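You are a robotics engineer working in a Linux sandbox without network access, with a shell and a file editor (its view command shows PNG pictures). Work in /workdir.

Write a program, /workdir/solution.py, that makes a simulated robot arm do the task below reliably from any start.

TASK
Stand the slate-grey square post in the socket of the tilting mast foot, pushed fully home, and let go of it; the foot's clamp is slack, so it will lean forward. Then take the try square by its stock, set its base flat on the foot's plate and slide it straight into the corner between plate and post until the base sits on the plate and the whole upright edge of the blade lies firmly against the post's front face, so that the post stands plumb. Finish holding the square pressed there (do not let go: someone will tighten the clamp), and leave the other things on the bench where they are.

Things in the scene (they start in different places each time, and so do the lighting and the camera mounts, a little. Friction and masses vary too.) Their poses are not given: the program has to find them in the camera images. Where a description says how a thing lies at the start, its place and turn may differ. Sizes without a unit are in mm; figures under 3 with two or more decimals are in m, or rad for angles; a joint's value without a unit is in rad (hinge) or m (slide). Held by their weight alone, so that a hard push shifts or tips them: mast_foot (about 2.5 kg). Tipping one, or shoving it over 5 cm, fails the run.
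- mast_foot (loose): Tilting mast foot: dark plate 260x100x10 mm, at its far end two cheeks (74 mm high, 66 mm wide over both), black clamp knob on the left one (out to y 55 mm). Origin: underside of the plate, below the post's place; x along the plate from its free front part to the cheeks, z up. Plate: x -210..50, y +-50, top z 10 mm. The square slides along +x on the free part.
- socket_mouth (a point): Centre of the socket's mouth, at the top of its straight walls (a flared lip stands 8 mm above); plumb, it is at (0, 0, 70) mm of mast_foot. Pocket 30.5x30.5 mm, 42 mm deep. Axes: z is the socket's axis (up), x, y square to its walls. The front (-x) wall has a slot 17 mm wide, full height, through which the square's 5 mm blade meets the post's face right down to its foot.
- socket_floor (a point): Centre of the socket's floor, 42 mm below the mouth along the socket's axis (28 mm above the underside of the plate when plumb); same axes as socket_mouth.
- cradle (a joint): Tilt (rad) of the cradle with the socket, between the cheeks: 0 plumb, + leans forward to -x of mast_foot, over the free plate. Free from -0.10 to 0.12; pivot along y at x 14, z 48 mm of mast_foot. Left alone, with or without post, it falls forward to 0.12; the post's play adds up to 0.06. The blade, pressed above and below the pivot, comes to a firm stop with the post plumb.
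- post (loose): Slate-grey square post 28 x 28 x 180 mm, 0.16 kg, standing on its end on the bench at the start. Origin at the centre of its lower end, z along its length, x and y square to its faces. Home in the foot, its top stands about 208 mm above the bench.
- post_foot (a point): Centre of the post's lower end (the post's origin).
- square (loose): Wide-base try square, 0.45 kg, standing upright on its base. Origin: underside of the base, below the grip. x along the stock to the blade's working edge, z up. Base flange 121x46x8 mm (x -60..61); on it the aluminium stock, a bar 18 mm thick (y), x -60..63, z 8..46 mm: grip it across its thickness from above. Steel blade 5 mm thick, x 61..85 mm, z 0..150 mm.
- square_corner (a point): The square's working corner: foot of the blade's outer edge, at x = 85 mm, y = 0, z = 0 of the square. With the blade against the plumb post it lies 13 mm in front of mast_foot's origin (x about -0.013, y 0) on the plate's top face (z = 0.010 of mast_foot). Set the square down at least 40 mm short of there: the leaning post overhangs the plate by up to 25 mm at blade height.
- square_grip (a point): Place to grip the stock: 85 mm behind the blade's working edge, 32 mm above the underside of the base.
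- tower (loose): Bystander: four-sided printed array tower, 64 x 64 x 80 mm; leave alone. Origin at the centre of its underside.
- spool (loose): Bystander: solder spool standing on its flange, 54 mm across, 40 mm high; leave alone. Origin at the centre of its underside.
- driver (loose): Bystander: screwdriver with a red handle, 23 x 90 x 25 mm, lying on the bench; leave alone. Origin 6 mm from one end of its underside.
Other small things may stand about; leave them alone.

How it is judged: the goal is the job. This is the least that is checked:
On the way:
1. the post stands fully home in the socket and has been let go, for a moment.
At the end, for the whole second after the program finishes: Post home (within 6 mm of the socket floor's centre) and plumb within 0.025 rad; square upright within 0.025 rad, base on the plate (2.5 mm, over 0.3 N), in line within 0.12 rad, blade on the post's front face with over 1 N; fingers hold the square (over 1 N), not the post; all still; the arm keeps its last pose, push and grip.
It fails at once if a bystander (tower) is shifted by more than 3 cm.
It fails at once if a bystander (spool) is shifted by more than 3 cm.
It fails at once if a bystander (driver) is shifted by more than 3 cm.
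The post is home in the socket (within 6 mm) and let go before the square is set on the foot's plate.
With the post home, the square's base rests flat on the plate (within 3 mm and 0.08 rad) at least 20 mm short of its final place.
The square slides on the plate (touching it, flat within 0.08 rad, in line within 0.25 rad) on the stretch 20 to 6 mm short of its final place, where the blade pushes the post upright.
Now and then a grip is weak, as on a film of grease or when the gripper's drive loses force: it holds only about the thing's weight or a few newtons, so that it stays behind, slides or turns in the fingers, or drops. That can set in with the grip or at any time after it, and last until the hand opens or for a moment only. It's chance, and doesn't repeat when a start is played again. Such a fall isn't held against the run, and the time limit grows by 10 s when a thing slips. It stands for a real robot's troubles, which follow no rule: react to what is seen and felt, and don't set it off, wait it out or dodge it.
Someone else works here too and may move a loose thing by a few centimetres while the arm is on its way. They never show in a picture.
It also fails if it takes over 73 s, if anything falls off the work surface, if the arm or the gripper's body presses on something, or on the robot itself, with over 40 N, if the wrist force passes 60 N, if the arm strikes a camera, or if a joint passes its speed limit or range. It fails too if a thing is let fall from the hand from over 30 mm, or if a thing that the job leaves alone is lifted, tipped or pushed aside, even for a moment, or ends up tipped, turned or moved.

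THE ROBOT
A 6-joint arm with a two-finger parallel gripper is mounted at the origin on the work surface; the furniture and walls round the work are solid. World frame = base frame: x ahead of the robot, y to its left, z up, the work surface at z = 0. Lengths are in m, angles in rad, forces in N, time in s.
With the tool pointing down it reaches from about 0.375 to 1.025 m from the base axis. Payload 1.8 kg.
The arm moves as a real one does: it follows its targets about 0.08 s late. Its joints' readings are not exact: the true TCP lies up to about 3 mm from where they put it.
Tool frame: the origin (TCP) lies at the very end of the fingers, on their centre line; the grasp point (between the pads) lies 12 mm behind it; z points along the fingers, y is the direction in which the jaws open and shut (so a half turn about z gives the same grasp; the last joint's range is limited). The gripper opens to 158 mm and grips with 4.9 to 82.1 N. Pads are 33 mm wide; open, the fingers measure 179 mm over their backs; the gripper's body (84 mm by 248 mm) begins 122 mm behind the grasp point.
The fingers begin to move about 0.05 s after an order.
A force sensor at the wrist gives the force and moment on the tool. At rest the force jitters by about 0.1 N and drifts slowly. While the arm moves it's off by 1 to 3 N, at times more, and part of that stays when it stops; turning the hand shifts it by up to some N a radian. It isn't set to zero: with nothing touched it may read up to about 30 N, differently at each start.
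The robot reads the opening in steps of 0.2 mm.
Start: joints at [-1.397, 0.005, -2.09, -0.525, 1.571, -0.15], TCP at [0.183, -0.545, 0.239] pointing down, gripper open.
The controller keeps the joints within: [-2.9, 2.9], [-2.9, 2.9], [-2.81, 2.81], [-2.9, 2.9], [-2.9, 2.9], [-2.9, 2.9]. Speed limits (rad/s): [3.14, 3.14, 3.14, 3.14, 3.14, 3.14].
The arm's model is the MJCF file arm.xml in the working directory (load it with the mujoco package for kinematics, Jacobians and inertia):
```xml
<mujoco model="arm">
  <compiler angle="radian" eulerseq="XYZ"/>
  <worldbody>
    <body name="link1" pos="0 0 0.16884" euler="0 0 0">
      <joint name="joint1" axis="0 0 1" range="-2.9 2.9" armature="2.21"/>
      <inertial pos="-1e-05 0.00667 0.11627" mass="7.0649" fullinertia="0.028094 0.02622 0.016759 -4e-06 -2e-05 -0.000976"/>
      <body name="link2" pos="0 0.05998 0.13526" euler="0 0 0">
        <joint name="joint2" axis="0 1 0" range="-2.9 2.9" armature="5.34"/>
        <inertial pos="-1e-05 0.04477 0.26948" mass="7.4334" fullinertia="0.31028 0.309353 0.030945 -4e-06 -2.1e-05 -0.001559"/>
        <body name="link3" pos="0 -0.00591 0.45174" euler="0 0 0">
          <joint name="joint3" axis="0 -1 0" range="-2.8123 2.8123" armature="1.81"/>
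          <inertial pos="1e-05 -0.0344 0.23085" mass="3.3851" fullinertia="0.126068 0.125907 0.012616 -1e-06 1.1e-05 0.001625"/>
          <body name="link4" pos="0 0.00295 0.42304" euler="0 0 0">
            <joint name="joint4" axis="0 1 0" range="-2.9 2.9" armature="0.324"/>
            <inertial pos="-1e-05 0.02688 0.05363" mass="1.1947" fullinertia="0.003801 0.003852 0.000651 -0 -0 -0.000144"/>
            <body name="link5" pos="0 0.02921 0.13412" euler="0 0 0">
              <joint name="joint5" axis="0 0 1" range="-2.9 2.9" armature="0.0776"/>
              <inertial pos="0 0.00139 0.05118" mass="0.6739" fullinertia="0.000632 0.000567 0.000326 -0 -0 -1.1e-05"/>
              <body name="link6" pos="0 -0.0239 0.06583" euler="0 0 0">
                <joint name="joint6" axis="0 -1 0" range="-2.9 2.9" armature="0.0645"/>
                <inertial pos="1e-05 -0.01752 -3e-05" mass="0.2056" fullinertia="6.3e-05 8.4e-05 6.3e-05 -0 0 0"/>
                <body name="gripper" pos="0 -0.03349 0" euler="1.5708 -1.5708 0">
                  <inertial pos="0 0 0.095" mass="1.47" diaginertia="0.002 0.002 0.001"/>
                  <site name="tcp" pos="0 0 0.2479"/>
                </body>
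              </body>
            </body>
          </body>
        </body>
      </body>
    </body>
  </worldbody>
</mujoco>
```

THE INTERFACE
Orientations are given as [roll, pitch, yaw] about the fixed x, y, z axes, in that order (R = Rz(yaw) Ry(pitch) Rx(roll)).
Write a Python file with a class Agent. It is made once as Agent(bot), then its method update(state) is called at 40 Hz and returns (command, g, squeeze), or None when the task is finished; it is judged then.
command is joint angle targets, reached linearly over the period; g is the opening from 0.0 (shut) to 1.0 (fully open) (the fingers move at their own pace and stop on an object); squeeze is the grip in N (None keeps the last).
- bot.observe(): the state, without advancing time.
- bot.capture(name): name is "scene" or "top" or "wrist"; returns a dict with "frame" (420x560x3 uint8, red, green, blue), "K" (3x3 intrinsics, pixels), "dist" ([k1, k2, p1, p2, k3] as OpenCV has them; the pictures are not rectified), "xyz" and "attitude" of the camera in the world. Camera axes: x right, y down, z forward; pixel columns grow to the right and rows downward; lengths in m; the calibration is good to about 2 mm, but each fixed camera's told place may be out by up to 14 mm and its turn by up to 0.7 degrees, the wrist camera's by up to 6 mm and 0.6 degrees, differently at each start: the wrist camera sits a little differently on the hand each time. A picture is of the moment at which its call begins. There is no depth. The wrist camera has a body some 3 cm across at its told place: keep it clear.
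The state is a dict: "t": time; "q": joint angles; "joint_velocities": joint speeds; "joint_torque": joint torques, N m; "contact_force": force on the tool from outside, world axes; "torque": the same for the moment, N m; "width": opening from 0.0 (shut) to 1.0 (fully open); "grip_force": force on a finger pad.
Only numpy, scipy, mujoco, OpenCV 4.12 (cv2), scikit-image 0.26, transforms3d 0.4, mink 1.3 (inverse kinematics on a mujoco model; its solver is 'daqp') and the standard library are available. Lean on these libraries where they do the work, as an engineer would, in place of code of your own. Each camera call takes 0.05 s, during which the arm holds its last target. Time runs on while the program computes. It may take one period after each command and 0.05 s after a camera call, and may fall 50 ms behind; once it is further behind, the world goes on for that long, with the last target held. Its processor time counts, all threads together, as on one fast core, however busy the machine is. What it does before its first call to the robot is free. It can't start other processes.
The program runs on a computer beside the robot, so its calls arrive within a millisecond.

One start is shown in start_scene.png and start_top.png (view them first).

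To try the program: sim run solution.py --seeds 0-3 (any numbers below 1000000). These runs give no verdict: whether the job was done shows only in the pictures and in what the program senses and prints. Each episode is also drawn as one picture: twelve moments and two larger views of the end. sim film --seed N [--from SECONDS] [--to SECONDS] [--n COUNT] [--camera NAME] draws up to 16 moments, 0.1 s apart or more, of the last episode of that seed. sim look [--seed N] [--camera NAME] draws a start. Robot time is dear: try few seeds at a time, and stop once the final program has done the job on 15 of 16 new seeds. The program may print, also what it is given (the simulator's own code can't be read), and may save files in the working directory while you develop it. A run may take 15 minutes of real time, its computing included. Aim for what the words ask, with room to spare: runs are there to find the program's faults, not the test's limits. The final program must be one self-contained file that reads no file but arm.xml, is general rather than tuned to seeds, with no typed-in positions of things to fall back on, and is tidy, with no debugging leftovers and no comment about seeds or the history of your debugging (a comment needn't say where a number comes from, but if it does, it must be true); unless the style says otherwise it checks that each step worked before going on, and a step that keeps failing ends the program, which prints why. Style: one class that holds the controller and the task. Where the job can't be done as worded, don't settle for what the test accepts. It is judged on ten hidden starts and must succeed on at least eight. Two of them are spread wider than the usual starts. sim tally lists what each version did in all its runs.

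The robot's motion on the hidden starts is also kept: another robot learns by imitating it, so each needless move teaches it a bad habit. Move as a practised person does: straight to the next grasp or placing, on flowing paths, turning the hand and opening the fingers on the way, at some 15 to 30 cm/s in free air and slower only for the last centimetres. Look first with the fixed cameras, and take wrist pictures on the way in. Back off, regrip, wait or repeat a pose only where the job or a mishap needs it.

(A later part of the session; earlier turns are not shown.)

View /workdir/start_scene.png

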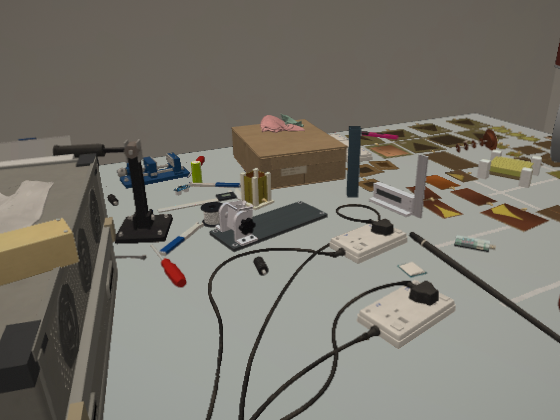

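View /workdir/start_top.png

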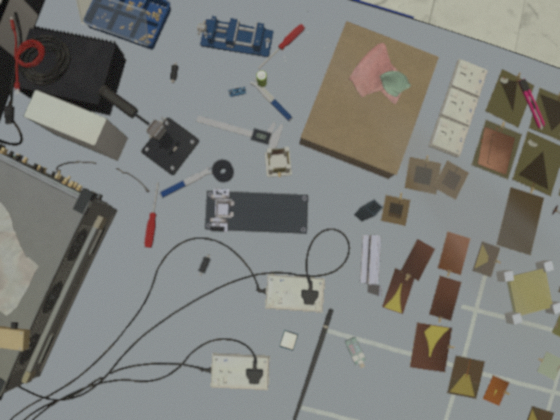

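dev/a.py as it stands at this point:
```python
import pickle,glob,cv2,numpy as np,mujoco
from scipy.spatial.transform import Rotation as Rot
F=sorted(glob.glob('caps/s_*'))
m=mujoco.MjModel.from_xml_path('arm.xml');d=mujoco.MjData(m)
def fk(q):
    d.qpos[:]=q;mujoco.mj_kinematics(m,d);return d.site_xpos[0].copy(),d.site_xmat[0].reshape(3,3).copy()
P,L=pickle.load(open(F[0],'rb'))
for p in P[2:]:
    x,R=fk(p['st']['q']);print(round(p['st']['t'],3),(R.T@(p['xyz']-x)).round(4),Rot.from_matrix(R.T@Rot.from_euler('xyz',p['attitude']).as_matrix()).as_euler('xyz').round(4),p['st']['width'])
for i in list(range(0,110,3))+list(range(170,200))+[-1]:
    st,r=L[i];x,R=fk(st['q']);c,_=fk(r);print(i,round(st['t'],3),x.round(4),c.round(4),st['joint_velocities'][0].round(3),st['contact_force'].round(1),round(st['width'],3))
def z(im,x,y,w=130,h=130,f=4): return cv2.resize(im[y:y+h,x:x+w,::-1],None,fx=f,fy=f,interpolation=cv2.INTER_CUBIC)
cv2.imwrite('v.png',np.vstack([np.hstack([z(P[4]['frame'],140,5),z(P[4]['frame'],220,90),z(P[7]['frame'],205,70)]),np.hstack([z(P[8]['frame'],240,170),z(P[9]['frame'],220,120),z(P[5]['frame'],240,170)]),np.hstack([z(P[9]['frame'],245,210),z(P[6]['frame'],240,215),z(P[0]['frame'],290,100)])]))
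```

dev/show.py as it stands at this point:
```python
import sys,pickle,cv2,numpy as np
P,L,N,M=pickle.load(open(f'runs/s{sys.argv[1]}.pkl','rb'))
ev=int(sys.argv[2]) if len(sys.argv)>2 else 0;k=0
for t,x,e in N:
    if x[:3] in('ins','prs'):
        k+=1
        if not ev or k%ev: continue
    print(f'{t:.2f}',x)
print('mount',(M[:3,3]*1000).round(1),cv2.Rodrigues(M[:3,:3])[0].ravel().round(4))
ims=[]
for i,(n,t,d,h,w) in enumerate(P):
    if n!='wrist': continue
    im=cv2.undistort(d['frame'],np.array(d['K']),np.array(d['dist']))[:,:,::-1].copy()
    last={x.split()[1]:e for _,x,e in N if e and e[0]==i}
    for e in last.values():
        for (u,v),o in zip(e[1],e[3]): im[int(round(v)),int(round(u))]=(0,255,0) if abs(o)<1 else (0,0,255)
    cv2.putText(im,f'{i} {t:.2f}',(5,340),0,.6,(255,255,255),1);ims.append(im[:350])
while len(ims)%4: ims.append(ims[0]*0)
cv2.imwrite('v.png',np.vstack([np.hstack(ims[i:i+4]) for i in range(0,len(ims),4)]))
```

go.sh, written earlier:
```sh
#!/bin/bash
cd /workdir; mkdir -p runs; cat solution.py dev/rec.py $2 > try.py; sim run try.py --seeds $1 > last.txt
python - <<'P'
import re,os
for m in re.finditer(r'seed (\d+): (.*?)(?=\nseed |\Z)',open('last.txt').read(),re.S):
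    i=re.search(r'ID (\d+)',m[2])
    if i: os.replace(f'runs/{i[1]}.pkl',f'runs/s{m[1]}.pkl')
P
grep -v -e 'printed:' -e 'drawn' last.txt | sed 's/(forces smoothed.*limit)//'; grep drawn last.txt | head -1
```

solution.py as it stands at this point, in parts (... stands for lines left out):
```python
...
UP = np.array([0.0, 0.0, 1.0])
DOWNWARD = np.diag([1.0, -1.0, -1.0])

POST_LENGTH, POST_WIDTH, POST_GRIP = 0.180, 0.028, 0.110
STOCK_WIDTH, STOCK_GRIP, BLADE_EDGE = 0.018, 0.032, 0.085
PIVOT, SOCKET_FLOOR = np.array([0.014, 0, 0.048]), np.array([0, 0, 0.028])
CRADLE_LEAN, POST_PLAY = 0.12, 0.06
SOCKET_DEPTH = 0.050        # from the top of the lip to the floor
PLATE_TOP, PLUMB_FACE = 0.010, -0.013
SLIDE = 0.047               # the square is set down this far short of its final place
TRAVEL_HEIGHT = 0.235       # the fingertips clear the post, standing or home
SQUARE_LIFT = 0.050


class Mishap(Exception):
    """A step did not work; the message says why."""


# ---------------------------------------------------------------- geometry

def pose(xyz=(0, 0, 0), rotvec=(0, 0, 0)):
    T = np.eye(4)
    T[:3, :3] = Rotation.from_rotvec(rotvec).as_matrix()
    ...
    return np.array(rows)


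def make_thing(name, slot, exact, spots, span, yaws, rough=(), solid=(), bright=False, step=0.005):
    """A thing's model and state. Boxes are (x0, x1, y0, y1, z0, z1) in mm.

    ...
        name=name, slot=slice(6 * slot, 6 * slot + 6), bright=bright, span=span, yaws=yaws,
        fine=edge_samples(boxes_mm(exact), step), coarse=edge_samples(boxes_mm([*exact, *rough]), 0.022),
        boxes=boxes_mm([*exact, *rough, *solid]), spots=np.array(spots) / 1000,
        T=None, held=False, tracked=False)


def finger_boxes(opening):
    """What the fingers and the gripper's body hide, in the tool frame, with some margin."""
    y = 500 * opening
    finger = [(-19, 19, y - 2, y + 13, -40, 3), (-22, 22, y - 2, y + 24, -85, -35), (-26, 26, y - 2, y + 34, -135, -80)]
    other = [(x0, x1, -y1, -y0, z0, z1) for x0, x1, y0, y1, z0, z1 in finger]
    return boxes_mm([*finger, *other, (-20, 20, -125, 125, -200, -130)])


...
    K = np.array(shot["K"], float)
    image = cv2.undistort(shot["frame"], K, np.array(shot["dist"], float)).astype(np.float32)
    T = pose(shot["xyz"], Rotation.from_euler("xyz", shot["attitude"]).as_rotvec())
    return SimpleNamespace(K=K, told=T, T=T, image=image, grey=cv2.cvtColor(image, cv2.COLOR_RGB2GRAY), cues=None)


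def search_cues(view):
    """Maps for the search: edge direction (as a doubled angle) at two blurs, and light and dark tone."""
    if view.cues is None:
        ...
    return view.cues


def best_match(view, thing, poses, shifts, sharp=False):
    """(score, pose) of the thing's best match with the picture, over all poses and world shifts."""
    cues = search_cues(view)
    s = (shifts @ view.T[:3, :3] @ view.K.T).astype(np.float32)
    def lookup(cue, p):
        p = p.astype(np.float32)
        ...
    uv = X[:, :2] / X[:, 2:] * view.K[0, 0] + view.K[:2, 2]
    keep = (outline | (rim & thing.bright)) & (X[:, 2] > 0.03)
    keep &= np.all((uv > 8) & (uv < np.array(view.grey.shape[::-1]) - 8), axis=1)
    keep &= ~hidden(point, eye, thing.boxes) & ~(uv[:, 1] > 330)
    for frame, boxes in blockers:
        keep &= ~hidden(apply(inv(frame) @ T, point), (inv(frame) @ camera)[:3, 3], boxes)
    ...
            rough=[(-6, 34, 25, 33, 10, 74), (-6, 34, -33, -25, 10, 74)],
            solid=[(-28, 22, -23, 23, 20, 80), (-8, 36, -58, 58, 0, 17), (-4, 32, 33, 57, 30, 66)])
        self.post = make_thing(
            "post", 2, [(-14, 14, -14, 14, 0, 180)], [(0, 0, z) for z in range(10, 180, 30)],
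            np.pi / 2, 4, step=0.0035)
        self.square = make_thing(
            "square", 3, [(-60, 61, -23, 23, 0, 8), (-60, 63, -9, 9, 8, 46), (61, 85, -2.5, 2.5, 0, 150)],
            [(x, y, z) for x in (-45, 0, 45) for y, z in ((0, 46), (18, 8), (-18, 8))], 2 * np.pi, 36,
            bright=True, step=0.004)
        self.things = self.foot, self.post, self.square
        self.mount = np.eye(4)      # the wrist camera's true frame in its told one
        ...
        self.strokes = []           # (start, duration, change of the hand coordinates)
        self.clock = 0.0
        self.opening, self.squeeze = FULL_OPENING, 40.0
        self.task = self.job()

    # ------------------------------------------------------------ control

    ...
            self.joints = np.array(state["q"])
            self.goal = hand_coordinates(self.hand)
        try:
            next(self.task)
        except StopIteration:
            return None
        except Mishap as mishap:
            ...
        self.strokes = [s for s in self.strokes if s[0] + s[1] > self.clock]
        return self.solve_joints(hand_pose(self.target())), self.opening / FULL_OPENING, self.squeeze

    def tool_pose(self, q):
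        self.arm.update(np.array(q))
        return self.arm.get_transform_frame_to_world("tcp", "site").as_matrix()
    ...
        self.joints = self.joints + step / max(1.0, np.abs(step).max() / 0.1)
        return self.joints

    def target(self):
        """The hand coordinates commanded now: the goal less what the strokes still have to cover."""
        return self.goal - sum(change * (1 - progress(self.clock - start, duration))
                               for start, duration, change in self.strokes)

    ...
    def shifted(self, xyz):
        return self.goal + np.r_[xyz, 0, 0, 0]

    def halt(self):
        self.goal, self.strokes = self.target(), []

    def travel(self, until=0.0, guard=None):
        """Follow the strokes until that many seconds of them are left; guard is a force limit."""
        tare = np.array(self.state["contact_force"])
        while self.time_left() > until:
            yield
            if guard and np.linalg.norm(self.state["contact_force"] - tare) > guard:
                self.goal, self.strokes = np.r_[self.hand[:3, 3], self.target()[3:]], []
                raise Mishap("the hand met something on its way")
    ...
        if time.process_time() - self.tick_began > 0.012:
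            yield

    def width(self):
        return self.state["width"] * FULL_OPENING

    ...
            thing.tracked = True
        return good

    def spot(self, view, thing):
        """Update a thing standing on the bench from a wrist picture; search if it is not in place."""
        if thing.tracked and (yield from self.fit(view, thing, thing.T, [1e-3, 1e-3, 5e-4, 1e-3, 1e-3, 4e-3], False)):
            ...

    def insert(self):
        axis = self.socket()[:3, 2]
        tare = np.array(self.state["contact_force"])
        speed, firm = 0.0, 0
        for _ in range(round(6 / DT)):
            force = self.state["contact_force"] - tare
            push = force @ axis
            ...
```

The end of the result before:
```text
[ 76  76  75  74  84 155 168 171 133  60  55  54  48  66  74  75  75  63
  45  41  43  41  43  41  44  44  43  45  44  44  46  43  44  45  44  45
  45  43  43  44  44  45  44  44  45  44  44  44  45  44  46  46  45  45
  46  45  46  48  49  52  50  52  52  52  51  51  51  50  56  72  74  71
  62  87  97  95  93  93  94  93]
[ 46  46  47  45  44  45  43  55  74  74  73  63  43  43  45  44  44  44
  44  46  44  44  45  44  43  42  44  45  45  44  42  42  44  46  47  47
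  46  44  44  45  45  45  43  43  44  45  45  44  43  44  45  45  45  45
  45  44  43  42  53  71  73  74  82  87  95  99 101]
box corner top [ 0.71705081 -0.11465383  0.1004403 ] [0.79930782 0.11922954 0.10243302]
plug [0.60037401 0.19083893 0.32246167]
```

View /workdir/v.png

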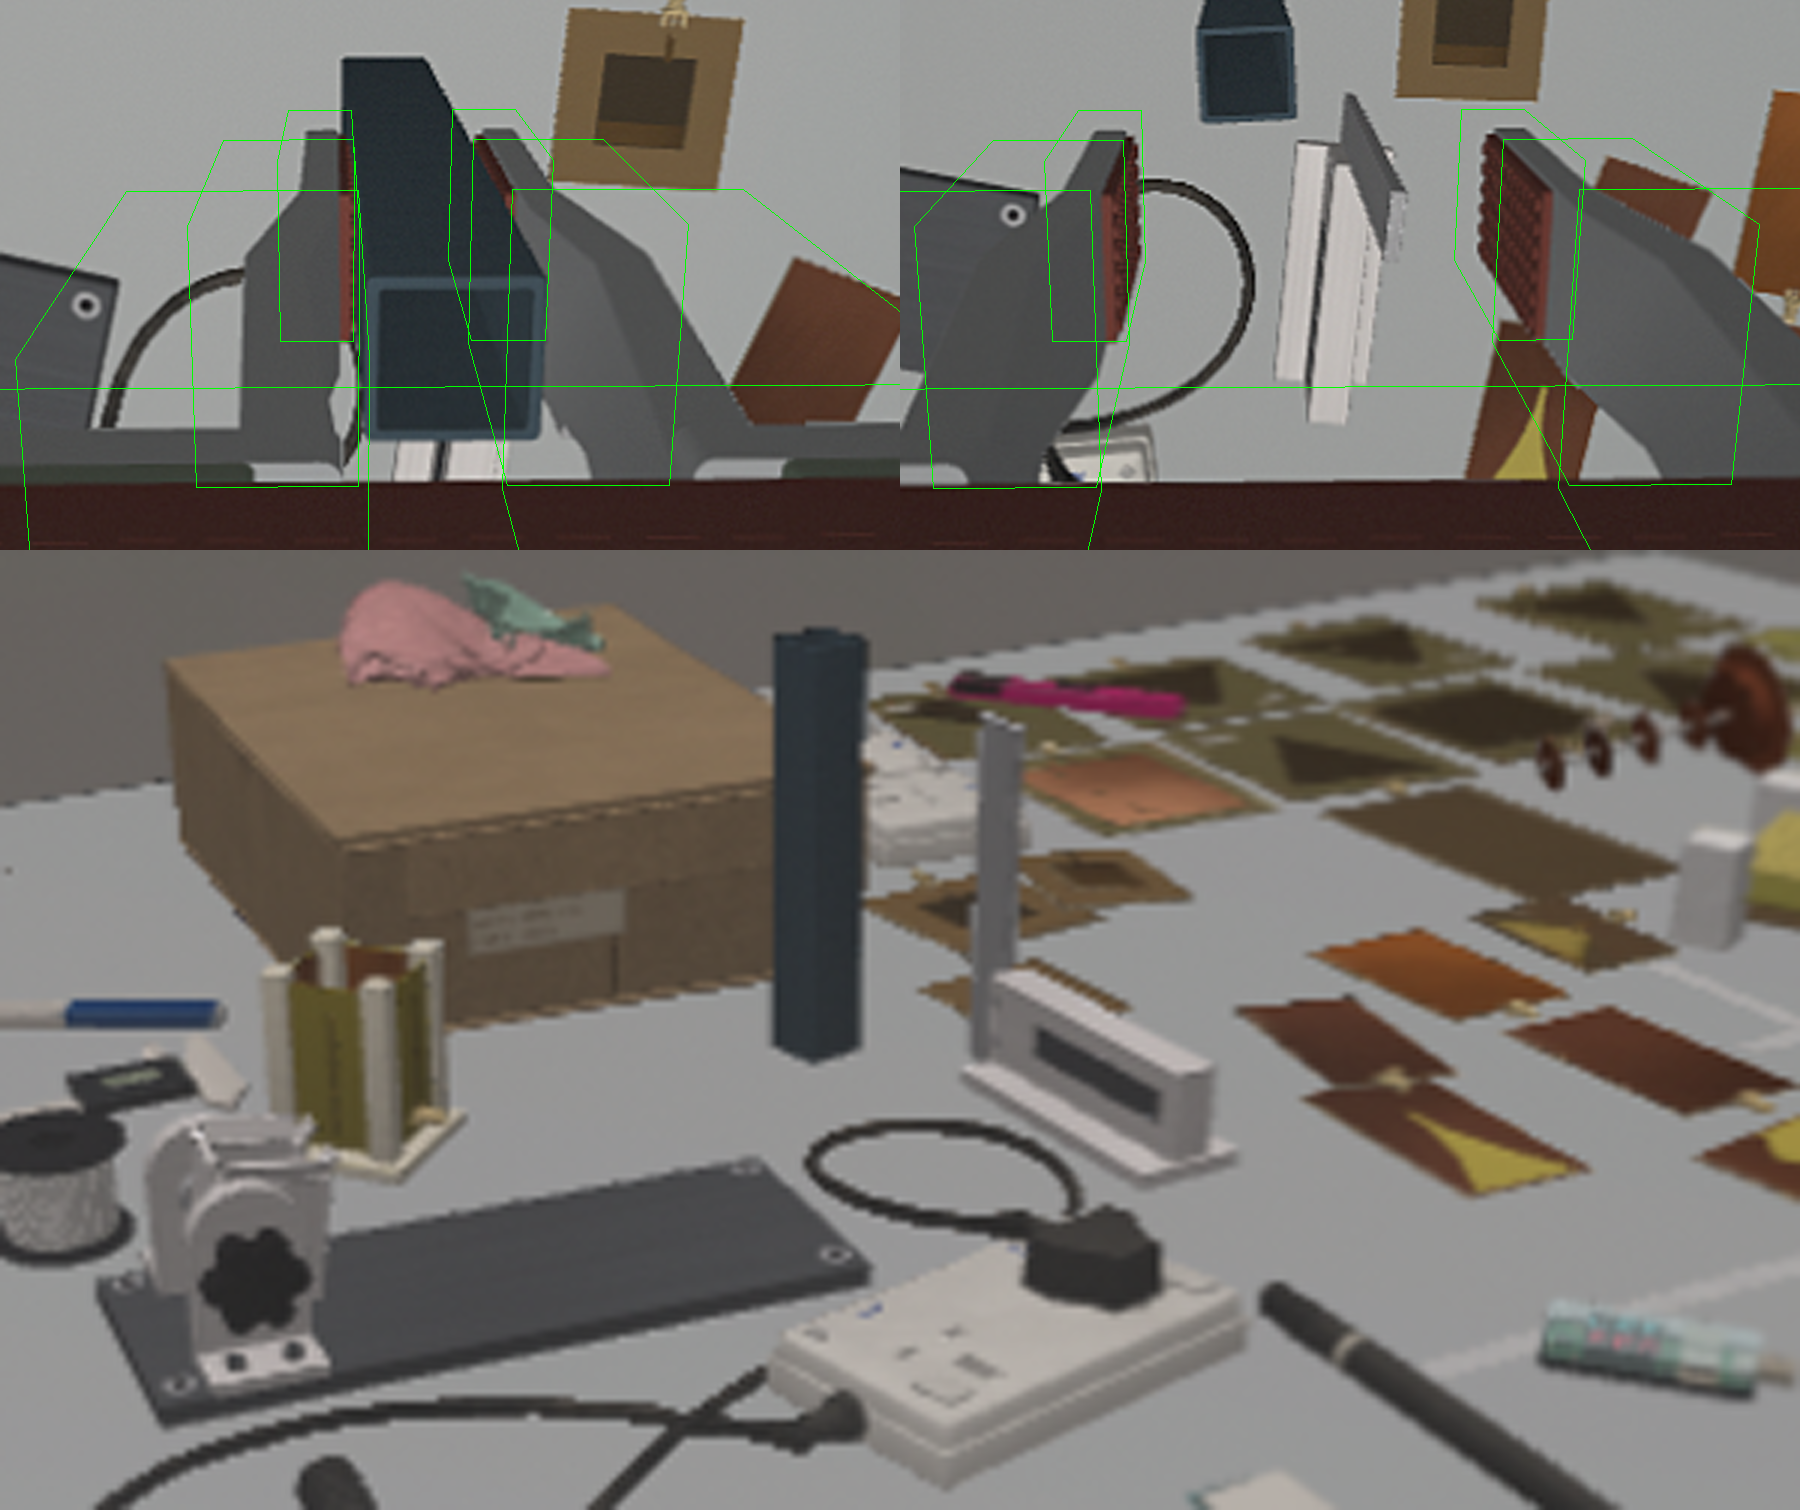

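```bash
cd /workdir; python - <<'E'
s=open('solution.py').read()
def rep(a,b):
    global s
    assert s.count(a)==1,a
    s=s.replace(a,b)
rep('''POST_LENGTH, POST_WIDTH, POST_GRIP = 0.180, 0.028, 0.110
STOCK_WIDTH, STOCK_GRIP, BLADE_EDGE = 0.018, 0.032, 0.085
''','''POST_LENGTH, BLADE_EDGE = 0.180, 0.085
''')
rep("SQUARE_LIFT = 0.050\n","SQUARE_LIFT = 0.055\nTRIES = 6\n")
rep('''    """A step did not work; the message says why."""
''','''    """A step did not work; the message says why."""


class Slip(Mishap):
    """The grip on the held thing is not to be trusted."""
''')
rep('''def make_thing(name, slot, exact, spots, span, yaws, rough=(), solid=(), bright=False, step=0.005):''',
'''def make_thing(name, slot, exact, spots, span, yaws, rough=(), solid=(), bright=False, step=0.005, **grip):''')
rep("T=None, held=False, tracked=False)","T=None, held=False, tracked=False, **grip)")
rep('''    finger = [(-19, 19, y - 2, y + 13, -40, 3), (-22, 22, y - 2, y + 24, -85, -35), (-26, 26, y - 2, y + 34, -135, -80)]
''','''    finger = [(-18, 18, y - 1.5, y + 12, -38, 3), (-18, 18, y, y + 21, -75, -30),
              (-19, 19, y + 1, y + 24, -135, -70), (-13, 13, y, 125, -140, -127)]
''')
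rep("(-20, 20, -125, 125, -200, -130)","(-42, 19, -125, 125, -200, -140)")
rep(" & ~(uv[:, 1] > 330)","")
rep("cv2.COLOR_RGB2GRAY), cues=None)","cv2.COLOR_RGB2GRAY),\n                           hand=None, cues={})")
a=s.index("def search_cues");b=s.index("def best_match")
s=s[:a]+'''def search_cues(view, masked):
    """Maps for the search: edge direction (as a doubled angle) at two blurs, and light and dark tone.

    With masked, the parts of a wrist picture that show the gripper count neither for nor against.
    """
    if masked not in view.cues:
        clear = np.ones(view.grey.shape, np.float32)
        for box in finger_boxes(view.opening) if masked else ():
            p = apply(inv(view.T) @ view.hand, list(itertools.product(*box))) @ view.K.T
            cv2.fillConvexPoly(clear, cv2.convexHull((p[:, :2] / np.maximum(p[:, 2:], 0.01)).astype(np.int32)), 0)
        log = np.log(view.image + 20)
        gx = cv2.Sobel(log, cv2.CV_32F, 1, 0, scale=1 / 8)
        gy = cv2.Sobel(log, cv2.CV_32F, 0, 1, scale=1 / 8)
        mean = np.full((1, 3), 1 / 3, np.float32)
        xx, yy, xy = (cv2.transform(p, mean) for p in (gx * gx, gy * gy, gx * gy))
        scale = clear / (xx + yy + 0.03 ** 2)
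        edges = cv2.merge([(xx - yy) * scale, 2 * xy * scale])
        few = log[::6, ::6].reshape(-1, 3)
        bench = np.median(few[few.mean(1) > np.percentile(few.mean(1), 60)], axis=0)
        r, g, b = (plane - level for plane, level in zip(cv2.split(log), bench))
        light = np.clip(1.5 + (r + g + b) / 0.75, 0, 1)
        grey = np.clip(1.5 - (np.abs(r - g) + np.abs(g - b)) / 0.2, 0, 1)
        cool = np.clip(1.5 - (r - b) / 0.15, 0, 1)
        view.cues[masked] = SimpleNamespace(
            soft=cv2.GaussianBlur(edges, (0, 0), 1.4), sharp=cv2.GaussianBlur(edges, (0, 0), 0.7),
            light=0.7 + (light * grey - 0.7) * clear, dark=0.7 + ((1 - light) * cool - 0.7) * clear)
    return view.cues[masked]


'''+s[b:]
rep("    cues = search_cues(view)\n","    cues = search_cues(view, view.hand is not None and not thing.held)\n")
rep('''            "post", 2, [(-14, 14, -14, 14, 0, 180)], [(0, 0, z) for z in range(10, 180, 30)],
            np.pi / 2, 4, step=0.0035)''','''            "post", 2, [(-14, 14, -14, 14, 0, 180), (-12, 12, -12, 12, 179.9, 180.1)],
            [(0, 0, z) for z in range(10, 180, 30)], np.pi / 2, 4, step=0.0035,
            thickness=0.028, grip_height=0.100, squeeze=40.0)''')
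rep("bright=True, step=0.004)","bright=True, step=0.004, thickness=0.018, grip_height=0.032, squeeze=60.0)")
rep('''        self.task = self.job()
''','''        self.weak = False           # the present grip is known to be weak
        self.picked_from = None     # where the held thing stood
        self.task = self.job()
''')
rep('''            next(self.task)
''','''            slip = self.feel()
            self.task.throw(slip) if slip else next(self.task)
''')
rep('''    def tool_pose(self, q):''','''    def feel(self):
        """A Slip if the fingers tell that the held thing is gone or that their force has dropped."""
        for thing in self.things:
            if thing.held and self.width() < thing.thickness - 0.004:
                self.release(thing)
                return Slip(f"the {thing.name} has left the fingers")
            if thing.held and not self.weak and self.state["grip_force"] < 0.7 * self.squeeze:
                self.weak = True
                return Slip(f"the grip on the {thing.name} has gone weak")
        return None

    def tool_pose(self, q):''')
rep('''    def halt(self):
        self.goal, self.strokes = self.target(), []
''','''    def brake(self, seconds=0.2):
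        """Replace the strokes under way by a smooth stop."""
        velocity = (self.target() - self.target(-DT)) / DT
        self.goal = self.target() + velocity * seconds / 2
        self.strokes = [(self.clock - seconds, 2 * seconds, velocity * seconds)]
''')
rep("def target(self):","def target(self, later=0.0):")
rep("progress(self.clock - start, duration)","progress(self.clock + later - start, duration)")
rep('''        tare = np.array(self.state["contact_force"])
        while self.time_left() > until:
            yield
            if guard and np.linalg.norm(self.state["contact_force"] - tare) > guard:''','''        tare = self.force()
        while self.time_left() > until:
            yield
            if guard and np.linalg.norm(self.force() - tare) > guard:''')
rep('''    def width(self):''','''    def force(self):
        return np.array(self.state["contact_force"])

    def width(self):''')
a=s.index("    def spot(self");
s=s[:a]+'''    def support(self, points):
        """Height of the plate or the bench under the points."""
        x, y, _ = apply(inv(self.foot.T), points).T
        return np.where((np.abs(x + 0.08) < 0.13) & (np.abs(y) < 0.05), PLATE_TOP, 0.0)

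    def search(self, view, thing, poses, half, step):
        """(score, pose) of the best match among the poses, shifted by up to half over bench and plate."""
        view.T = view.told @ self.mount
        shifts = grid(half, step)
        if thing is not self.foot:
            middle = apply(poses[0], thing.spots.mean(0))
            shifts[:, 2] = self.support(middle + shifts) - self.support(middle)
        matches = []
        for some in np.array_split(poses, min(len(poses), 1 + len(poses) * len(shifts) // 6000)):
            matches.append(best_match(view, thing, some, shifts))
            yield from self.breathe()
        T = max(matches, key=lambda m: m[0])[1]
        return best_match(view, thing, turned(T, np.arange(-4, 5) * thing.span / thing.yaws / 12), grid(0.006, 0.001), True)

    def spot(self, view, thing, upset=False):
        """Update a thing at rest from a wrist picture, searching near by if it is not in its place.

        A thing that has been upset need not rest level.
        """
        if thing.tracked and (yield from self.fit(view, thing, thing.T, [1e-3, 1e-3, 5e-4, 1e-3, 1e-3, 4e-3], False)):
            return True
        turns = np.arange(-4, 5) * min(thing.span / thing.yaws / 2, 0.18)
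        if thing is self.square and not thing.tracked:
            turns = np.r_[turns, turns + np.pi]
        score, T = yield from self.search(view, thing, turned(thing.T, turns), 0.06, 0.003)
        self.note("search", thing.name, score, T[:3, 3], heading(T))
        level, uneven = [0.01, 0.01, 0.0015, 0.003, 0.003, 0.1], [0.01, 0.01, 0.006, 0.1, 0.1, 0.1]
        return (yield from self.fit(view, thing, T, uneven if upset else level, True))

    def check_held(self, view, thing):
        """Update a thing's pose in the hand from a wrist picture; it must not have moved much."""
        if not (yield from self.fit(view, thing, thing.T, [1e-3, 1e-4, 1e-3, 1e-3, 8e-3, 1e-3], False)):
            raise Slip(f"the {thing.name} has shifted in the fingers")

    def find_held(self, view, thing):
        """Search for a thing that has slid or turned between the pads."""
        view.T = view.told @ self.mount
        pads = pose((0, 0, -PAD_SETBACK))
        poses = np.array([view.hand @ pads @ pose(rotvec=(0, turn, 0)) @ inv(pads) @ thing.T
                          for turn in np.arange(-15, 16) * 0.035])
        slides = [(x, 0, z) for x in np.arange(-6, 7) * 0.002
                  for z in np.arange(-0.012, 2.2 * thing.thickness + 0.02, 0.002)]
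        score, T = best_match(view, thing, poses, slides @ view.hand[:3, :3].T)
        yield
        self.note("heldsearch", score, inv(thing.T) @ inv(view.hand) @ T)
        return (yield from self.fit(view, thing, inv(view.hand) @ T, [5e-3, 5e-4, 8e-3, 3e-3, 0.06, 5e-3], True))

    def find_leaning_post(self, view):
        """Whether a wrist picture shows the post in the socket, home or not."""
        for height in (0, 0.015, 0.03):
            start = self.socket() @ pose(height * UP, (0, -POST_PLAY / 2, 0))
            if (yield from self.fit(view, self.post, start, [2e-3, 2e-3, 8e-3, 0.02, 0.04, 0.05], True)):
                return True
        return False

    def find_again(self, thing):
        """Rise, so that the camera looks down on where a thing was lost, and search there."""
        lost_at = thing.T[:3, 3].copy()
        rise = self.move(self.above(self.goal), speed=0.2)
        outward = np.arctan2(lost_at[1], lost_at[0])
        self.move(hand_coordinates(hand_pose(np.r_[lost_at[:2] - 0.04 * np.array([np.cos(outward), np.sin(outward)]),
                                                   TRAVEL_HEIGHT + 0.03, outward, 0, 0])), delay=0.8 * rise)
        yield from self.travel()
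        view = yield from self.look()
        yield from self.spot(view, self.foot)
        if thing is self.post and (yield from self.find_leaning_post(view)):
            return
        ground = pose((*lost_at[:2], self.support(lost_at)))
        standing = turned(ground, np.arange(0, thing.span, 0.13))
        matches = [(yield from self.search(view, thing, standing, 0.15, 0.005))]
        if thing is self.post:
            lying = turned(ground, np.arange(0, np.pi, 0.08)) @ pose((-POST_LENGTH / 2, 0, 0.014), (0, np.pi / 2, 0))
            score, T = yield from self.search(view, thing, lying, 0.24, 0.006)
            if np.linalg.norm(apply(T, POST_LENGTH * UP) - lost_at) < np.linalg.norm(T[:3, 3] - lost_at):
                T = T @ pose(POST_LENGTH * UP, (np.pi, 0, 0))       # it toppled away from its foot
            matches.append((score, T))
        for score, T in sorted(matches, key=lambda m: -m[0]):
            self.note("again", score, T)
            if (yield from self.fit(view, thing, T, [0.01, 0.01, 0.006, 0.1, 0.1, 0.1], True)):
                return
        raise Mishap(f"the {thing.name} is not to be seen where it can be gripped")

    # ------------------------------------------------------------ gripping

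    def above(self, h):
        """The hand coordinates h, drawn back along the tool's axis to the travel height."""
        axis = hand_pose(h)[:3, 2] if np.hypot(h[4], h[5]) < 0.3 else UP
        return np.r_[h[:3] + axis * max(TRAVEL_HEIGHT - h[2], 0) / axis[2], h[3:]]

    def grasp(self, thing):
        """Hand coordinates for gripping a thing with the least turn of the hand that will do."""
        T = thing.T @ pose(thing.grip_height * UP)
        if thing.T[2, 2] < 0.7:
            # A fallen post is gripped aslant, so that the hand need not lie flat to stand it up.
            along = np.arctan2(T[1, 2], T[0, 2])
            T = pose(T[:3, 3] + 0.008 * UP, along * UP) @ pose(rotvec=(0, 0.5, 0))
        turns = np.arange(4) * np.pi / 2 if thing is self.post and thing.T[2, 2] >= 0.7 else (0, np.pi)
        options = [hand_coordinates(T @ pose(-PAD_SETBACK * UP, turn * UP) @ pose(rotvec=(np.pi, 0, 0))) for turn in turns]

        def cost(h):
            bend = h[3] - np.arctan2(h[1], h[0])
            if thing is self.square:
                final = h[3] + wrap(heading(self.foot.T) - heading(thing.T)) - np.arctan2(*self.foot.T[1::-1, 3])
                return abs(h[3] - self.goal[3]) + 10 * (max(abs(bend), abs(final)) > 2.65)
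            if self.square.T is None:
                return abs(bend + 0.4)
            blade = apply(inv(hand_pose(h)) @ self.square.T, (BLADE_EDGE - 0.012, 0, 0.14))
            return abs(h[3] - self.goal[3]) + 2 * (abs(blade[0]) < 0.045 and abs(blade[1]) < 0.09)
        return min(options, key=cost)

    def astride(self, thing):
        """Whether the open fingers are already on either side of the thing."""
        grasp = self.grasp(thing)
        x, y, z = apply(inv(hand_pose(grasp)), self.goal[:3])
        return abs(x) < 0.035 and abs(y) < 0.012 and z > -0.08 and abs(grasp[3] - self.goal[3]) < 0.4

    def pick(self, thing, upset):
        self.opening = thing.thickness + 0.042
        if not self.astride(thing):
            rise = 0.8 * self.move(self.above(self.goal), speed=0.2) if self.goal[2] < TRAVEL_HEIGHT - 1e-3 else 0.0
            self.move(self.above(self.grasp(thing)), delay=rise)
            for until in (0.85, 0.25) if self.time_left() > 1.0 else (0.0,):
                yield from self.travel(until)
                view = yield from self.look()
                seen = yield from self.spot(view, thing, upset)
                aside = np.linalg.norm((self.above(self.grasp(thing)) - self.goal)[:4] * [1, 1, 0, 0.04])
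                self.move(self.above(self.grasp(thing)), at_least=self.time_left())
            if not seen:
                raise Mishap(f"the wrist camera does not show the {thing.name}")
            if aside > 0.008:
                yield from self.travel(0.15)
            self.move(self.grasp(thing), speed=0.2)
            yield from self.travel(0.55, guard=12)
            view = yield from self.look()
            yield from self.spot(view, thing, upset)
            if np.linalg.norm((self.grasp(thing) - self.goal)[:2]) > 0.012:
                raise Mishap(f"the {thing.name} has been moved")
        self.move(self.grasp(thing), speed=0.15)
        yield from self.travel(0.05, guard=12)
        yield from self.grip(thing)

    def grip(self, thing):
        self.opening, self.squeeze = 0.0, thing.squeeze
        widths = []
        while len(widths) < 8 or np.ptp(widths[-4:]) > 3e-4:
            widths.append(self.width())
            yield
        self.note("grip", self.width(), self.state["grip_force"])
        if abs(self.width() - thing.thickness) > 0.003:
            raise Mishap(f"the fingers did not close on the {thing.name}")
        # The pads centre the thing and square it; only its place and pitch between them are kept.
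        T = inv(self.hand) @ thing.T
        flip = np.pi if thing is self.square and T[0, 0] < 0 else 0.0
        self.picked_from, self.weak = thing.T, False
        thing.T = pose((T[0, 3], 0, T[2, 3]), (0, np.arctan2(-T[0, 2], -T[2, 2]), 0)) @ hand_pose([0, 0, 0, flip, 0, 0])
        thing.held = True
        self.covariance[thing.slot] = self.covariance[:, thing.slot] = 0
        self.covariance[thing.slot, thing.slot] = np.diag(np.square([2e-3, 5e-4, 1e-3, 3e-3, 5e-3, 5e-3]))

    def release(self, thing):
        thing.T, thing.held, thing.tracked = self.where(thing), False, False
        self.opening = thing.thickness + 0.042

    def let_go(self, thing):
        self.release(thing)
        yield
        while self.width() < self.opening - 0.018:
            yield

    def holding_at(self, thing, T):
        """Hand coordinates that put the held thing at pose T."""
        return hand_coordinates(T @ inv(thing.T))

    def set_down(self, thing, T, clearance):
        """Take the held thing over the pose T and lower it until it rests there."""
        over = self.holding_at(thing, pose(clearance * UP) @ T)
        across = self.move(over) if clearance else 0.0
        self.move(self.holding_at(thing, pose(min(clearance, 0.008) * UP) @ T), speed=0.15, delay=0.7 * across)
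        yield from self.travel(0.1, guard=12)
        tare, floor = self.force(), self.holding_at(thing, T)[2] - 0.004
        while self.force()[2] - tare[2] < 3 and self.goal[2] > floor:
            self.goal = self.shifted(-0.02 * DT * UP)
            yield
        yield from self.let_go(thing)

    # ------------------------------------------------------------ the job

    def job(self):
        views = [make_view(self.bot.capture(name)) for name in ("scene", "top")]
        yield from self.find(self.post, views)
        self.opening = self.post.thickness + 0.042
        self.move(self.above(self.grasp(self.post)))
        yield from self.find(self.square, views)
        yield from self.find(self.foot, views)
        yield from self.persist(self.stand_post, self.post)
        yield from self.persist(self.plumb_post, self.square)

    def persist(self, step, thing):
        """Do a step; after a mishap put things right and try again, a few times."""
        mishap = None
        for _ in range(TRIES):
            try:
                if mishap:
                    yield from self.recover(thing, mishap)
                yield from step(upset=mishap is not None)
                return
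            except Mishap as error:
                mishap = error
                print(f"{self.state['t']:.1f} s: {mishap}")
        raise Mishap(f"{TRIES} tries have failed, the last because {mishap}")

    def recover(self, thing, mishap):
        """Leave the thing either soundly held or at rest in a known pose, with the hand open."""
        self.brake()
        if thing.held and not isinstance(mishap, Slip):
            return
        if thing.held:
            self.weak = True
            yield from self.put_aside(thing)
        self.opening = thing.thickness + 0.042
        yield from self.pause(0.3)
        view = yield from self.look()
        if thing is self.post and self.socketed():
            found = yield from self.find_leaning_post(view)
        else:
            thing.T = pose((*thing.T[:2, 3], self.support(thing.T[:3, 3])), heading(thing.T) * UP)
            found = yield from self.spot(view, thing, upset=True)
        if not found:
            yield from self.find_again(thing)

    def put_aside(self, thing):
        """Set a slipping thing down on the nearest safe place: where it came from, or the plate."""
        now = self.where(thing)
        if self.socketed() if thing is self.post else self.in_line() and now[2, 3] < PLATE_TOP + 0.003:
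            yield from self.let_go(thing)
            return
        places = [self.picked_from] if self.picked_from[2, 2] > 0.995 else []
        along = np.clip(apply(inv(self.foot.T), now[:3, 3])[0], -0.18, -0.08)
        places.append(self.foot.T @ pose((along, 0, PLATE_TOP)) if thing is self.post else self.on_plate(SLIDE))
        place = min(places, key=lambda T: np.linalg.norm((T - now)[:2, 3]))
        if thing is self.post:
            place = pose(place[:3, 3], np.arctan2(-now[0, 1], now[1, 1]) * UP)
        near = np.linalg.norm((place - now)[:2, 3]) < 0.01
        if not near or now[2, 3] - place[2, 3] > 0.015:
            view = yield from self.look()
            yield from self.find_held(view, thing)
        yield from self.set_down(thing, place, 0.0 if near else max(self.where(thing)[2, 3] - place[2, 3], 0.02))

    # ------------------------------------------------------------ standing the post

    def socket(self, lean=CRADLE_LEAN):
        """Pose of the socket's floor with the cradle leaning forward."""
        return self.foot.T @ pose(PIVOT, (0, -lean, 0)) @ pose(SOCKET_FLOOR - PIVOT)

    def post_foot(self):
        """Where the post's lower end is, seen from the socket's floor."""
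        return (inv(self.socket()) @ self.where(self.post))[:3, 3]

    def socketed(self):
        x, y, height = self.post_foot()
        return np.hypot(x, y) < 0.008 and -0.03 < height < 0.036

    def over_socket(self, height):
        """Hand coordinates that hold the post on the socket's axis, the jaws along the plate."""
        options = [self.holding_at(self.post, self.socket() @ pose(height * UP, side * np.pi / 2 * UP)) for side in (-1, 1)]
        return min(options, key=lambda h: abs(h[3] - np.arctan2(h[1], h[0])))

    def stand_post(self, upset):
        post = self.post
        if not post.held:
            yield from self.pick(post, upset)
        if self.where(post)[2, 2] < 0.7:
            yield from self.right_post()
            yield from self.recover(post, None)
            yield from self.pick(post, upset)
        if not self.socketed():
            yield from self.carry_post()
        yield from self.insert()
        yield from self.let_go(post)
        self.move(self.above(self.goal), speed=0.24)
        yield from self.travel(0.3)
        view = yield from self.look()
        if not (yield from self.find_leaning_post(view)) or np.linalg.norm(self.post_foot()) > 0.006:
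            raise Mishap("the post does not stand home in the socket")
        self.note("home", self.post_foot() * 1000)

    def right_post(self):
        """Stand the fallen post on the plate, with the hand leaning sideways, which the wrist does best."""
        lift = self.move(np.r_[self.goal[:2], 0.2, self.goal[3:]], speed=0.2)
        yield from self.travel(0.3 * lift)
        view = yield from self.look()
        yield from self.find_held(view, self.post)
        xyz = apply(self.foot.T, (-0.13, 0, PLATE_TOP))
        options = [pose(xyz, (np.arctan2(xyz[1], xyz[0]) + side * np.pi / 2) * UP) for side in (-1, 1)]
        place = min(options, key=lambda T: (T @ inv(self.post.T))[:3, 2] @ self.foot.T[:3, 0])
        yield from self.set_down(self.post, place, 0.09)

    def carry_post(self):
        post, height = self.post, SOCKET_DEPTH + 0.018
        lift = self.move(self.shifted((self.over_socket(height)[2] - self.goal[2]) * UP), speed=0.2)
        across = self.move(self.over_socket(height), delay=0.6 * lift)
        yield from self.travel(across)
        yield from self.check_held((yield from self.look()), post)
        for until in (0.75, 0.15) if across > 1.1 else (0.0,):
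            yield from self.travel(until, guard=14)
            view = yield from self.look()
            yield from self.check_held(view, post)
            seen = yield from self.spot(view, self.foot)
            aside = np.linalg.norm((self.over_socket(height) - self.goal)[:3])
            self.move(self.over_socket(height), at_least=self.time_left())
        if not seen:
            raise Mishap("the wrist camera does not show the foot")
        yield from self.travel(0.25 if aside < 0.004 else 0.0)

    def insert(self, push_force=9.0):
        """Feed the post down the socket's axis, yielding sideways, until it is pushed firmly home."""
        axis = self.socket()[:3, 2]
        tare, speed, firm = self.force(), 0.0, 0
        for _ in range(round(5 / DT)):
            height = self.post_foot()[2]
            if height > SOCKET_DEPTH + 0.006:
                tare += 0.3 * (self.force() - tare)
            force = self.force() - tare
            push = force @ axis
            limit = np.interp(height, [0.006, 0.016, 0.040, 0.046, 0.054, 0.062], [0.012, 0.06, 0.06, 0.03, 0.03, 0.05])
            speed = min(speed + 0.01, limit * np.clip(1 - push / push_force, -0.3, 1))
            give = 0.001 * deadband(force - push * axis, 1.5) * (height > 0.005)
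            self.goal = self.shifted((give - speed * axis) * DT)
            self.note("ins", 1000 * self.post_foot(), force, self.state["torque"], 1000 * (self.goal[:3] - self.hand[:3, 3]))
            firm = firm + 1 if push > 0.65 * push_force else 0
            if firm >= 4 and height < 0.004:
                return
            if height < -0.008:
                raise Slip("the post slides in the fingers")
            if firm > 30:
                break
            yield
        self.move(self.over_socket(SOCKET_DEPTH + 0.018), speed=0.1)
        yield from self.travel()
        raise Mishap("the post sticks on its way into the socket")

    # ------------------------------------------------------------ plumbing it

    def on_plate(self, short, height=0.0):
        """Pose of the square in line with the post, that far short of its final place."""
        return self.foot.T @ pose((PLUMB_FACE - BLADE_EDGE - short, 0, PLATE_TOP + height))

    def in_line(self):
        """Whether the square is over the plate and points at the post."""
        T = inv(self.foot.T) @ self.where(self.square)
        return abs(T[1, 3]) < 0.02 and -0.18 < T[0, 3] < -0.08 and abs(heading(T)) < 0.2

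    def plumb_post(self, upset):
        if not self.square.held:
            yield from self.pick(self.square, upset)
        yield from self.carry_square()
        yield from self.press()

    def carry_square(self):
        square = self.square
        height = 0.012 if self.in_line() else SQUARE_LIFT - PLATE_TOP
        def over():
            return self.holding_at(square, self.on_plate(SLIDE, height))
        lift = self.move(self.shifted((over()[2] - self.goal[2]) * UP), speed=0.2)
        across = self.move(over(), speed=0.25, delay=0.6 * lift)
        if across > 1.1:
            yield from self.travel(across)
            yield from self.check_held((yield from self.look()), square)
        for until in (0.75, 0.25) if across > 1.1 else (0.0,):
            yield from self.travel(until, guard=14)
            view = yield from self.look()
            yield from self.check_held(view, square)
            seen = yield from self.spot(view, self.foot)
            self.move(over(), at_least=self.time_left())
        if not seen:
            raise Mishap("the wrist camera does not show the foot")
        self.move(self.holding_at(square, self.on_plate(SLIDE, 0.005)), speed=0.12)
        yield from self.travel(0.1, guard=14)

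    def press(self):
        tare, tare_m = self.force(), np.array(self.state["torque"])
        R = self.foot.T[:3, :3]
        down, firm, speed, drag = 0, 0, 0.0, 0.0
        for n in range(round(10 / DT)):
            if n < 10:
                tare += 0.3 * (self.force() - tare)
                tare_m += 0.3 * (self.state["torque"] - tare_m)
            force = (self.force() - tare) @ R
            moment = (self.state["torque"] - tare_m) @ R
            corner = apply(inv(self.foot.T) @ self.where(self.square), (BLADE_EDGE, 0, 0))
            short = PLUMB_FACE - corner[0]
            sink = np.clip((0.0008 if down else 0.002) * (6 - force[2]), -0.01, 0.012)
            down += force[2] > 3
            if down > 4:
                if short > 0.028:
                    drag += 0.3 * (-force[0] - drag)
                limit = np.interp(short, [0.005, 0.018], [0.008, 0.04])
                speed = min(speed + 0.005, limit * np.clip(1 - (-force[0] - drag) / 6, -0.5, 1))
                firm = firm + 1 if -force[0] - drag > 4 and short < 0.005 else 0
            self.goal = self.shifted(R @ (speed, 0, -sink) * DT)
            self.note("prs", 1000 * short, 1000 * corner[1:], force, moment, drag, 1000 * (self.goal[:3] - self.hand[:3, 3]) @ R)
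            if short < -0.008 or corner[2] < PLATE_TOP - 0.006:
                raise Slip("the square slides in the fingers")
            if firm > 20:
                view = yield from self.look()
                yield from self.check_held(view, self.square)
                return
            yield
        raise Mishap("the square does not come to a firm stop")
'''
open('solution.py','w').write(s)
E
dev/go.sh 0-1; python dev/show.py 0 3
```

```text
seed 0: ran (21.5 s)
  peaks : {'wrist_N': 14.55, 'joint_speed': 0.39}
    5.6 s: the post has shifted in the fingers
    6.8 s: the hand met something on its way
    17.5 s: the wrist camera does not show the foot
    18.2 s: the wrist camera does not show the foot
    18.7 s: the wrist camera does not show the foot
    19.2 s: the wrist camera does not show the foot
    19.7 s: the wrist camera does not show the foot
    20.2 s: the wrist camera does not show the foot
    Stopped: 6 tries have failed, the last because the wrist camera does not show the foot
    ID 1799214223268769759 t 20.2
seed 1: ran (36.1 s)
  peaks : {'wrist_N': 17.45, 'joint_speed': 0.63}
    5.8 s: the post has shifted in the fingers
    10.0 s: the grip on the post has gone weak
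    21.5 s: the grip on the square has gone weak
    25.7 s: the wrist camera does not show the square
    27.8 s: the hand met something on its way
    34.7 s: the hand met something on its way
    34.8 s: the hand met something on its way
    34.8 s: the hand met something on its way
    Stopped: 6 tries have failed, the last because the hand met something on its way
    ID 1799214223924785156 t 34.8
2 run
seed 0 drawn, picture: /workdir/pics/film_9_0.png
0.30 find post 1.533 [ 0.646 -0.028] [ 0.676 -0.035] -1.865 -1.669
1.27 find square 1.082 [ 0.517 -0.054] [ 0.54  -0.057] -0.218 -0.218
2.42 find foot 1.347 [0.604 0.286] [0.624 0.294] 1.211 1.211
3.40 search post 0.896 [ 0.664 -0.03   0.   ] -1.702
3.42 fit post True True 164 [0.933 0.9   0.99 ] [ 1.199  0.781 -0.193] [-0.001  0.001  0.049]
4.17 fit post True False 164 [1. 1. 1.] [ 0.37  -0.112  0.055] [ 0.  0. -0.]
4.92 grip 0.028 39.922
5.60 fit post False False 77 [0.174 1.    0.872] [ 0.248 -0.061  0.719] [ 0.003  0.002 -0.001]
5.72 heldsearch 0.529 [[ 0.999 -0.     0.035  0.002]
 [ 0.     1.    -0.     0.   ]
 [-0.035 -0.     0.999  0.012]
 [ 0.     0.     0.     1.   ]]
5.72 fit post True True 78 [0.727 1.    0.927] [-0.885 -0.044 -6.186] [ 0.003 -0.028  0.001]
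7.42 fit post True False 78 [0.826 1.    0.9  ] [-0.618 -0.056 -2.17 ] [ 0.001  0.    -0.001]
8.22 fit post True False 79 [0.957 1.    1.   ] [-0.233 -0.048 -1.146] [ 0.    -0.001  0.   ]
8.25 search foot 0.277 [0.63  0.348 0.   ] 1.211
8.25 fit foot False True 66 [0.732 0.   ] [-2.798  0.166 -0.17 ] [-0.    -0.     0.006]
8.82 fit post True False 78 [0.957 1.    0.875] [-0.022 -0.026 -0.333] [ 0.    -0.001  0.   ]
8.85 search foot 0.627 [0.61  0.294 0.   ] 1.233
8.88 fit foot True True 104 [1. 1.] [-0.289 -0.039  0.623] [-0.     0.    -0.002]
9.18 ins [ 0.129 -0.599 66.785] [-0.273  0.106 -0.398] [-0.053  0.148  0.017] [-0.591  0.14  -0.295]
9.25 ins [-0.325 -0.94  66.75 ] [ 0.163 -0.534  0.013] [-0.219  0.085  0.008] [-0.604  0.979 -3.681]
9.32 ins [ 1.219 -1.832 66.721] [0.118 0.353 0.442] [-0.151  0.132  0.012] [-1.545  0.354 -7.385]
9.40 ins [ 2.394 -3.216 64.425] [ 0.023 -0.167  0.388] [-0.13   0.009 -0.01 ] [-2.907 -0.061 -8.833]
9.47 ins [ 1.468 -2.338 59.486] [ 0.132 -0.272 -0.364] [-0.18   0.066  0.001] [-2.028  0.29  -7.313]
9.55 ins [ 0.458 -0.684 54.109] [-0.329  0.143 -1.154] [-0.162  0.13   0.018] [-0.554  0.306 -4.448]
9.62 ins [-0.132 -0.152 50.336] [ 0.307 -0.007 -0.664] [-0.179  0.104  0.013] [-0.033  0.465 -2.875]
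9.70 ins [ 0.152 -0.32  48.185] [-0.131 -0.143 -0.477] [-0.164  0.108  0.014] [-0.216  0.297 -3.002]
9.78 ins [ 0.455 -0.591 46.271] [-0.198 -0.091 -0.14 ] [-0.155  0.081  0.012] [-0.478  0.167 -3.365]
9.85 ins [ 0.309 -0.445 43.869] [0.012 0.03  0.038] [-0.17   0.083  0.022] [-0.305  0.282 -3.679]
9.93 ins [ 0.303 -0.345 41.258] [-0.051  0.045 -0.293] [-0.172  0.106  0.015] [-0.168  0.381 -4.756]
10.00 ins [ 0.5   -0.544 38.033] [-0.158  0.21  -0.223] [-0.176  0.085  0.006] [-0.319  0.421 -6.002]
10.07 ins [ 0.391 -0.41  33.539] [-0.172  0.59  -0.183] [-0.145  0.068  0.013] [-0.191  0.475 -5.997]
10.15 ins [-0.059  0.092 28.403] [-0.028  0.575 -0.941] [-0.172  0.102  0.006] [ 0.287  0.625 -5.321]
10.22 ins [-0.137  0.243 23.68 ] [-0.784  0.393 -0.475] [-0.143  0.096  0.001] [ 0.413  0.621 -5.091]
10.30 ins [ 0.025  0.056 19.334] [ 0.003 -0.247 -0.088] [-0.165  0.083 -0.007] [ 0.228  0.563 -5.261]
10.38 ins [ 0.124 -0.035 14.94 ] [-0.082 -0.06  -0.428] [-0.159  0.104  0.006] [ 0.129  0.509 -5.25 ]
10.45 ins [ 0.082  0.063 10.445] [-0.145  0.641 -0.9  ] [-0.149  0.069  0.012] [ 0.155  0.352 -3.801]
10.53 ins [-0.163  0.588  6.512] [-0.274  0.241 -0.931] [-0.056  0.063  0.011] [ 0.522  0.146 -1.38 ]
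10.60 ins [-0.147  0.662  4.578] [ 0.109  0.308 -0.571] [-0.09   0.106  0.019] [ 0.544 -0.023 -0.356]
10.68 ins [0.058 0.05  4.195] [-0.055 -0.114 -0.11 ] [-0.183  0.078  0.016] [ 0.04   0.048 -0.89 ]
10.75 ins [ 0.481 -0.351  3.899] [-0.3    0.087  0.031] [-0.155  0.08   0.016] [-0.352 -0.109 -1.53 ]
10.82 ins [ 0.44  -0.271  3.03 ] [-0.227 -0.297 -0.253] [-0.152  0.084  0.006] [-0.271 -0.096 -1.557]
10.90 ins [ 0.238 -0.081  1.94 ] [ 0.016  0.083 -0.28 ] [-0.153  0.107  0.012] [-0.075 -0.006 -1.348]
10.97 ins [0.201 0.    0.953] [-0.095 -0.192 -0.453] [-0.156  0.099  0.002] [-0.004 -0.009 -1.257]
11.05 ins [ 0.409 -0.342  0.397] [ 0.193 -0.     0.265] [-0.146  0.064  0.019] [-0.309 -0.047 -1.515]
11.12 ins [ 0.995 -1.113  0.329] [-1.421 -0.99   3.88 ] [-0.262  0.39   0.037] [-1.051 -0.237 -2.073]
11.20 ins [ 1.121 -1.327  0.273] [-5.907 -2.699 10.39 ] [-0.678  1.727  0.117] [-1.238 -0.298 -2.03 ]
12.18 fit post True True 116 [0.909 1.    0.861] [-0.845  0.455 -2.471] [0.006 0.    0.004]
12.18 home [-0.833  1.242 -2.514]
13.15 search square 0.726 [ 0.531 -0.056  0.   ] -0.218
13.18 fit square True True 269 [0.918 0.696 0.908] [ 0.343  0.016 -0.417] [-0.    -0.    -0.009]
13.70 fit square True False 305 [0.805 0.963 0.974] [-0.009  1.519 -0.396] [-0.     0.     0.001]
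14.80 fit square True False 275 [0.882 1.    1.   ] [ 0.014  0.329 -0.508] [ 0.001  0.001 -0.003]
15.55 grip 0.018 59.943
16.10 fit square True False 159 [0.803 0.647 0.985] [-0.008 -0.341  0.624] [-0.001 -0.    -0.002]
16.93 fit square True False 159 [0.895 0.824 0.97 ] [0.005 0.028 0.059] [-0. -0. -0.]
16.95 fit foot True False 87 [1. 1.] [-0.78  -1.794 -0.091] [-0.    -0.     0.001]
17.43 fit square True False 161 [0.875 0.533 0.394] [-0.066 -0.061 -0.017] [ 0. -0. -0.]
17.45 fit foot False False 69 [1.] [ 0.395 -1.475 -0.053] [ 0.    -0.    -0.001]
17.48 search foot 0.410 [0.613 0.291 0.001] 1.233
17.50 fit foot False True 68 [1.] [-0.    -0.159 -0.13 ] [ 0.    -0.    -0.001]
18.15 fit square True False 161 [0.863 0.533 0.394] [-0.054 -0.038 -0.2  ] [0. 0. 0.]
18.15 fit foot False False 62 [1.] [ 0.505 -1.715 -0.125] [ 0.    -0.    -0.002]
18.18 search foot 0.401 [0.624 0.321 0.001] 1.233
18.20 fit foot False True 73 [0.89] [-0.    -0.054 -0.183] [ 0.    -0.    -0.001]
18.62 fit square True False 161 [0.85  0.533 0.394] [-0.007 -0.022 -0.156] [ 0. -0.  0.]
18.65 fit foot False False 63 [1.] [ 0.499 -1.703 -0.143] [ 0.    -0.    -0.002]
18.68 search foot 0.409 [0.624 0.321 0.001] 1.233
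18.70 fit foot False True 74 [0.892] [ 0.    -0.061 -0.2  ] [ 0.    -0.    -0.001]
19.12 fit square True False 161 [0.863 0.533 0.394] [-0.015 -0.019 -0.175] [ 0. -0.  0.]
19.15 fit foot False False 63 [1.] [ 0.498 -1.712 -0.202] [ 0.    -0.    -0.002]
19.18 search foot 0.408 [0.616 0.296 0.001] 1.233
19.20 fit foot False True 65 [1.] [-0.    -0.193 -0.255] [ 0.     0.    -0.001]
19.62 fit square True False 161 [0.85  0.533 0.394] [-0.011 -0.01  -0.076] [0. 0. 0.]
19.65 fit foot False False 63 [1.] [ 0.493 -1.682 -0.146] [ 0.    -0.    -0.001]
19.68 search foot 0.407 [0.625 0.321 0.001] 1.233
19.70 fit foot False True 75 [0.88] [ 0.     0.003 -0.198] [ 0.    -0.    -0.001]
20.12 fit square True False 161 [0.85  0.533 0.394] [ 0.004 -0.005 -0.072] [ 0. -0.  0.]
20.15 fit foot False False 63 [1.] [ 0.495 -1.701 -0.191] [ 0.     0.    -0.002]
20.18 search foot 0.408 [0.616 0.296 0.001] 1.233
20.20 fit foot False True 65 [1.] [-0.    -0.204 -0.245] [ 0.     0.    -0.001]
mount [-2.2 -1.6 -1.1] [0.0039 0.0063 0.0005]
```

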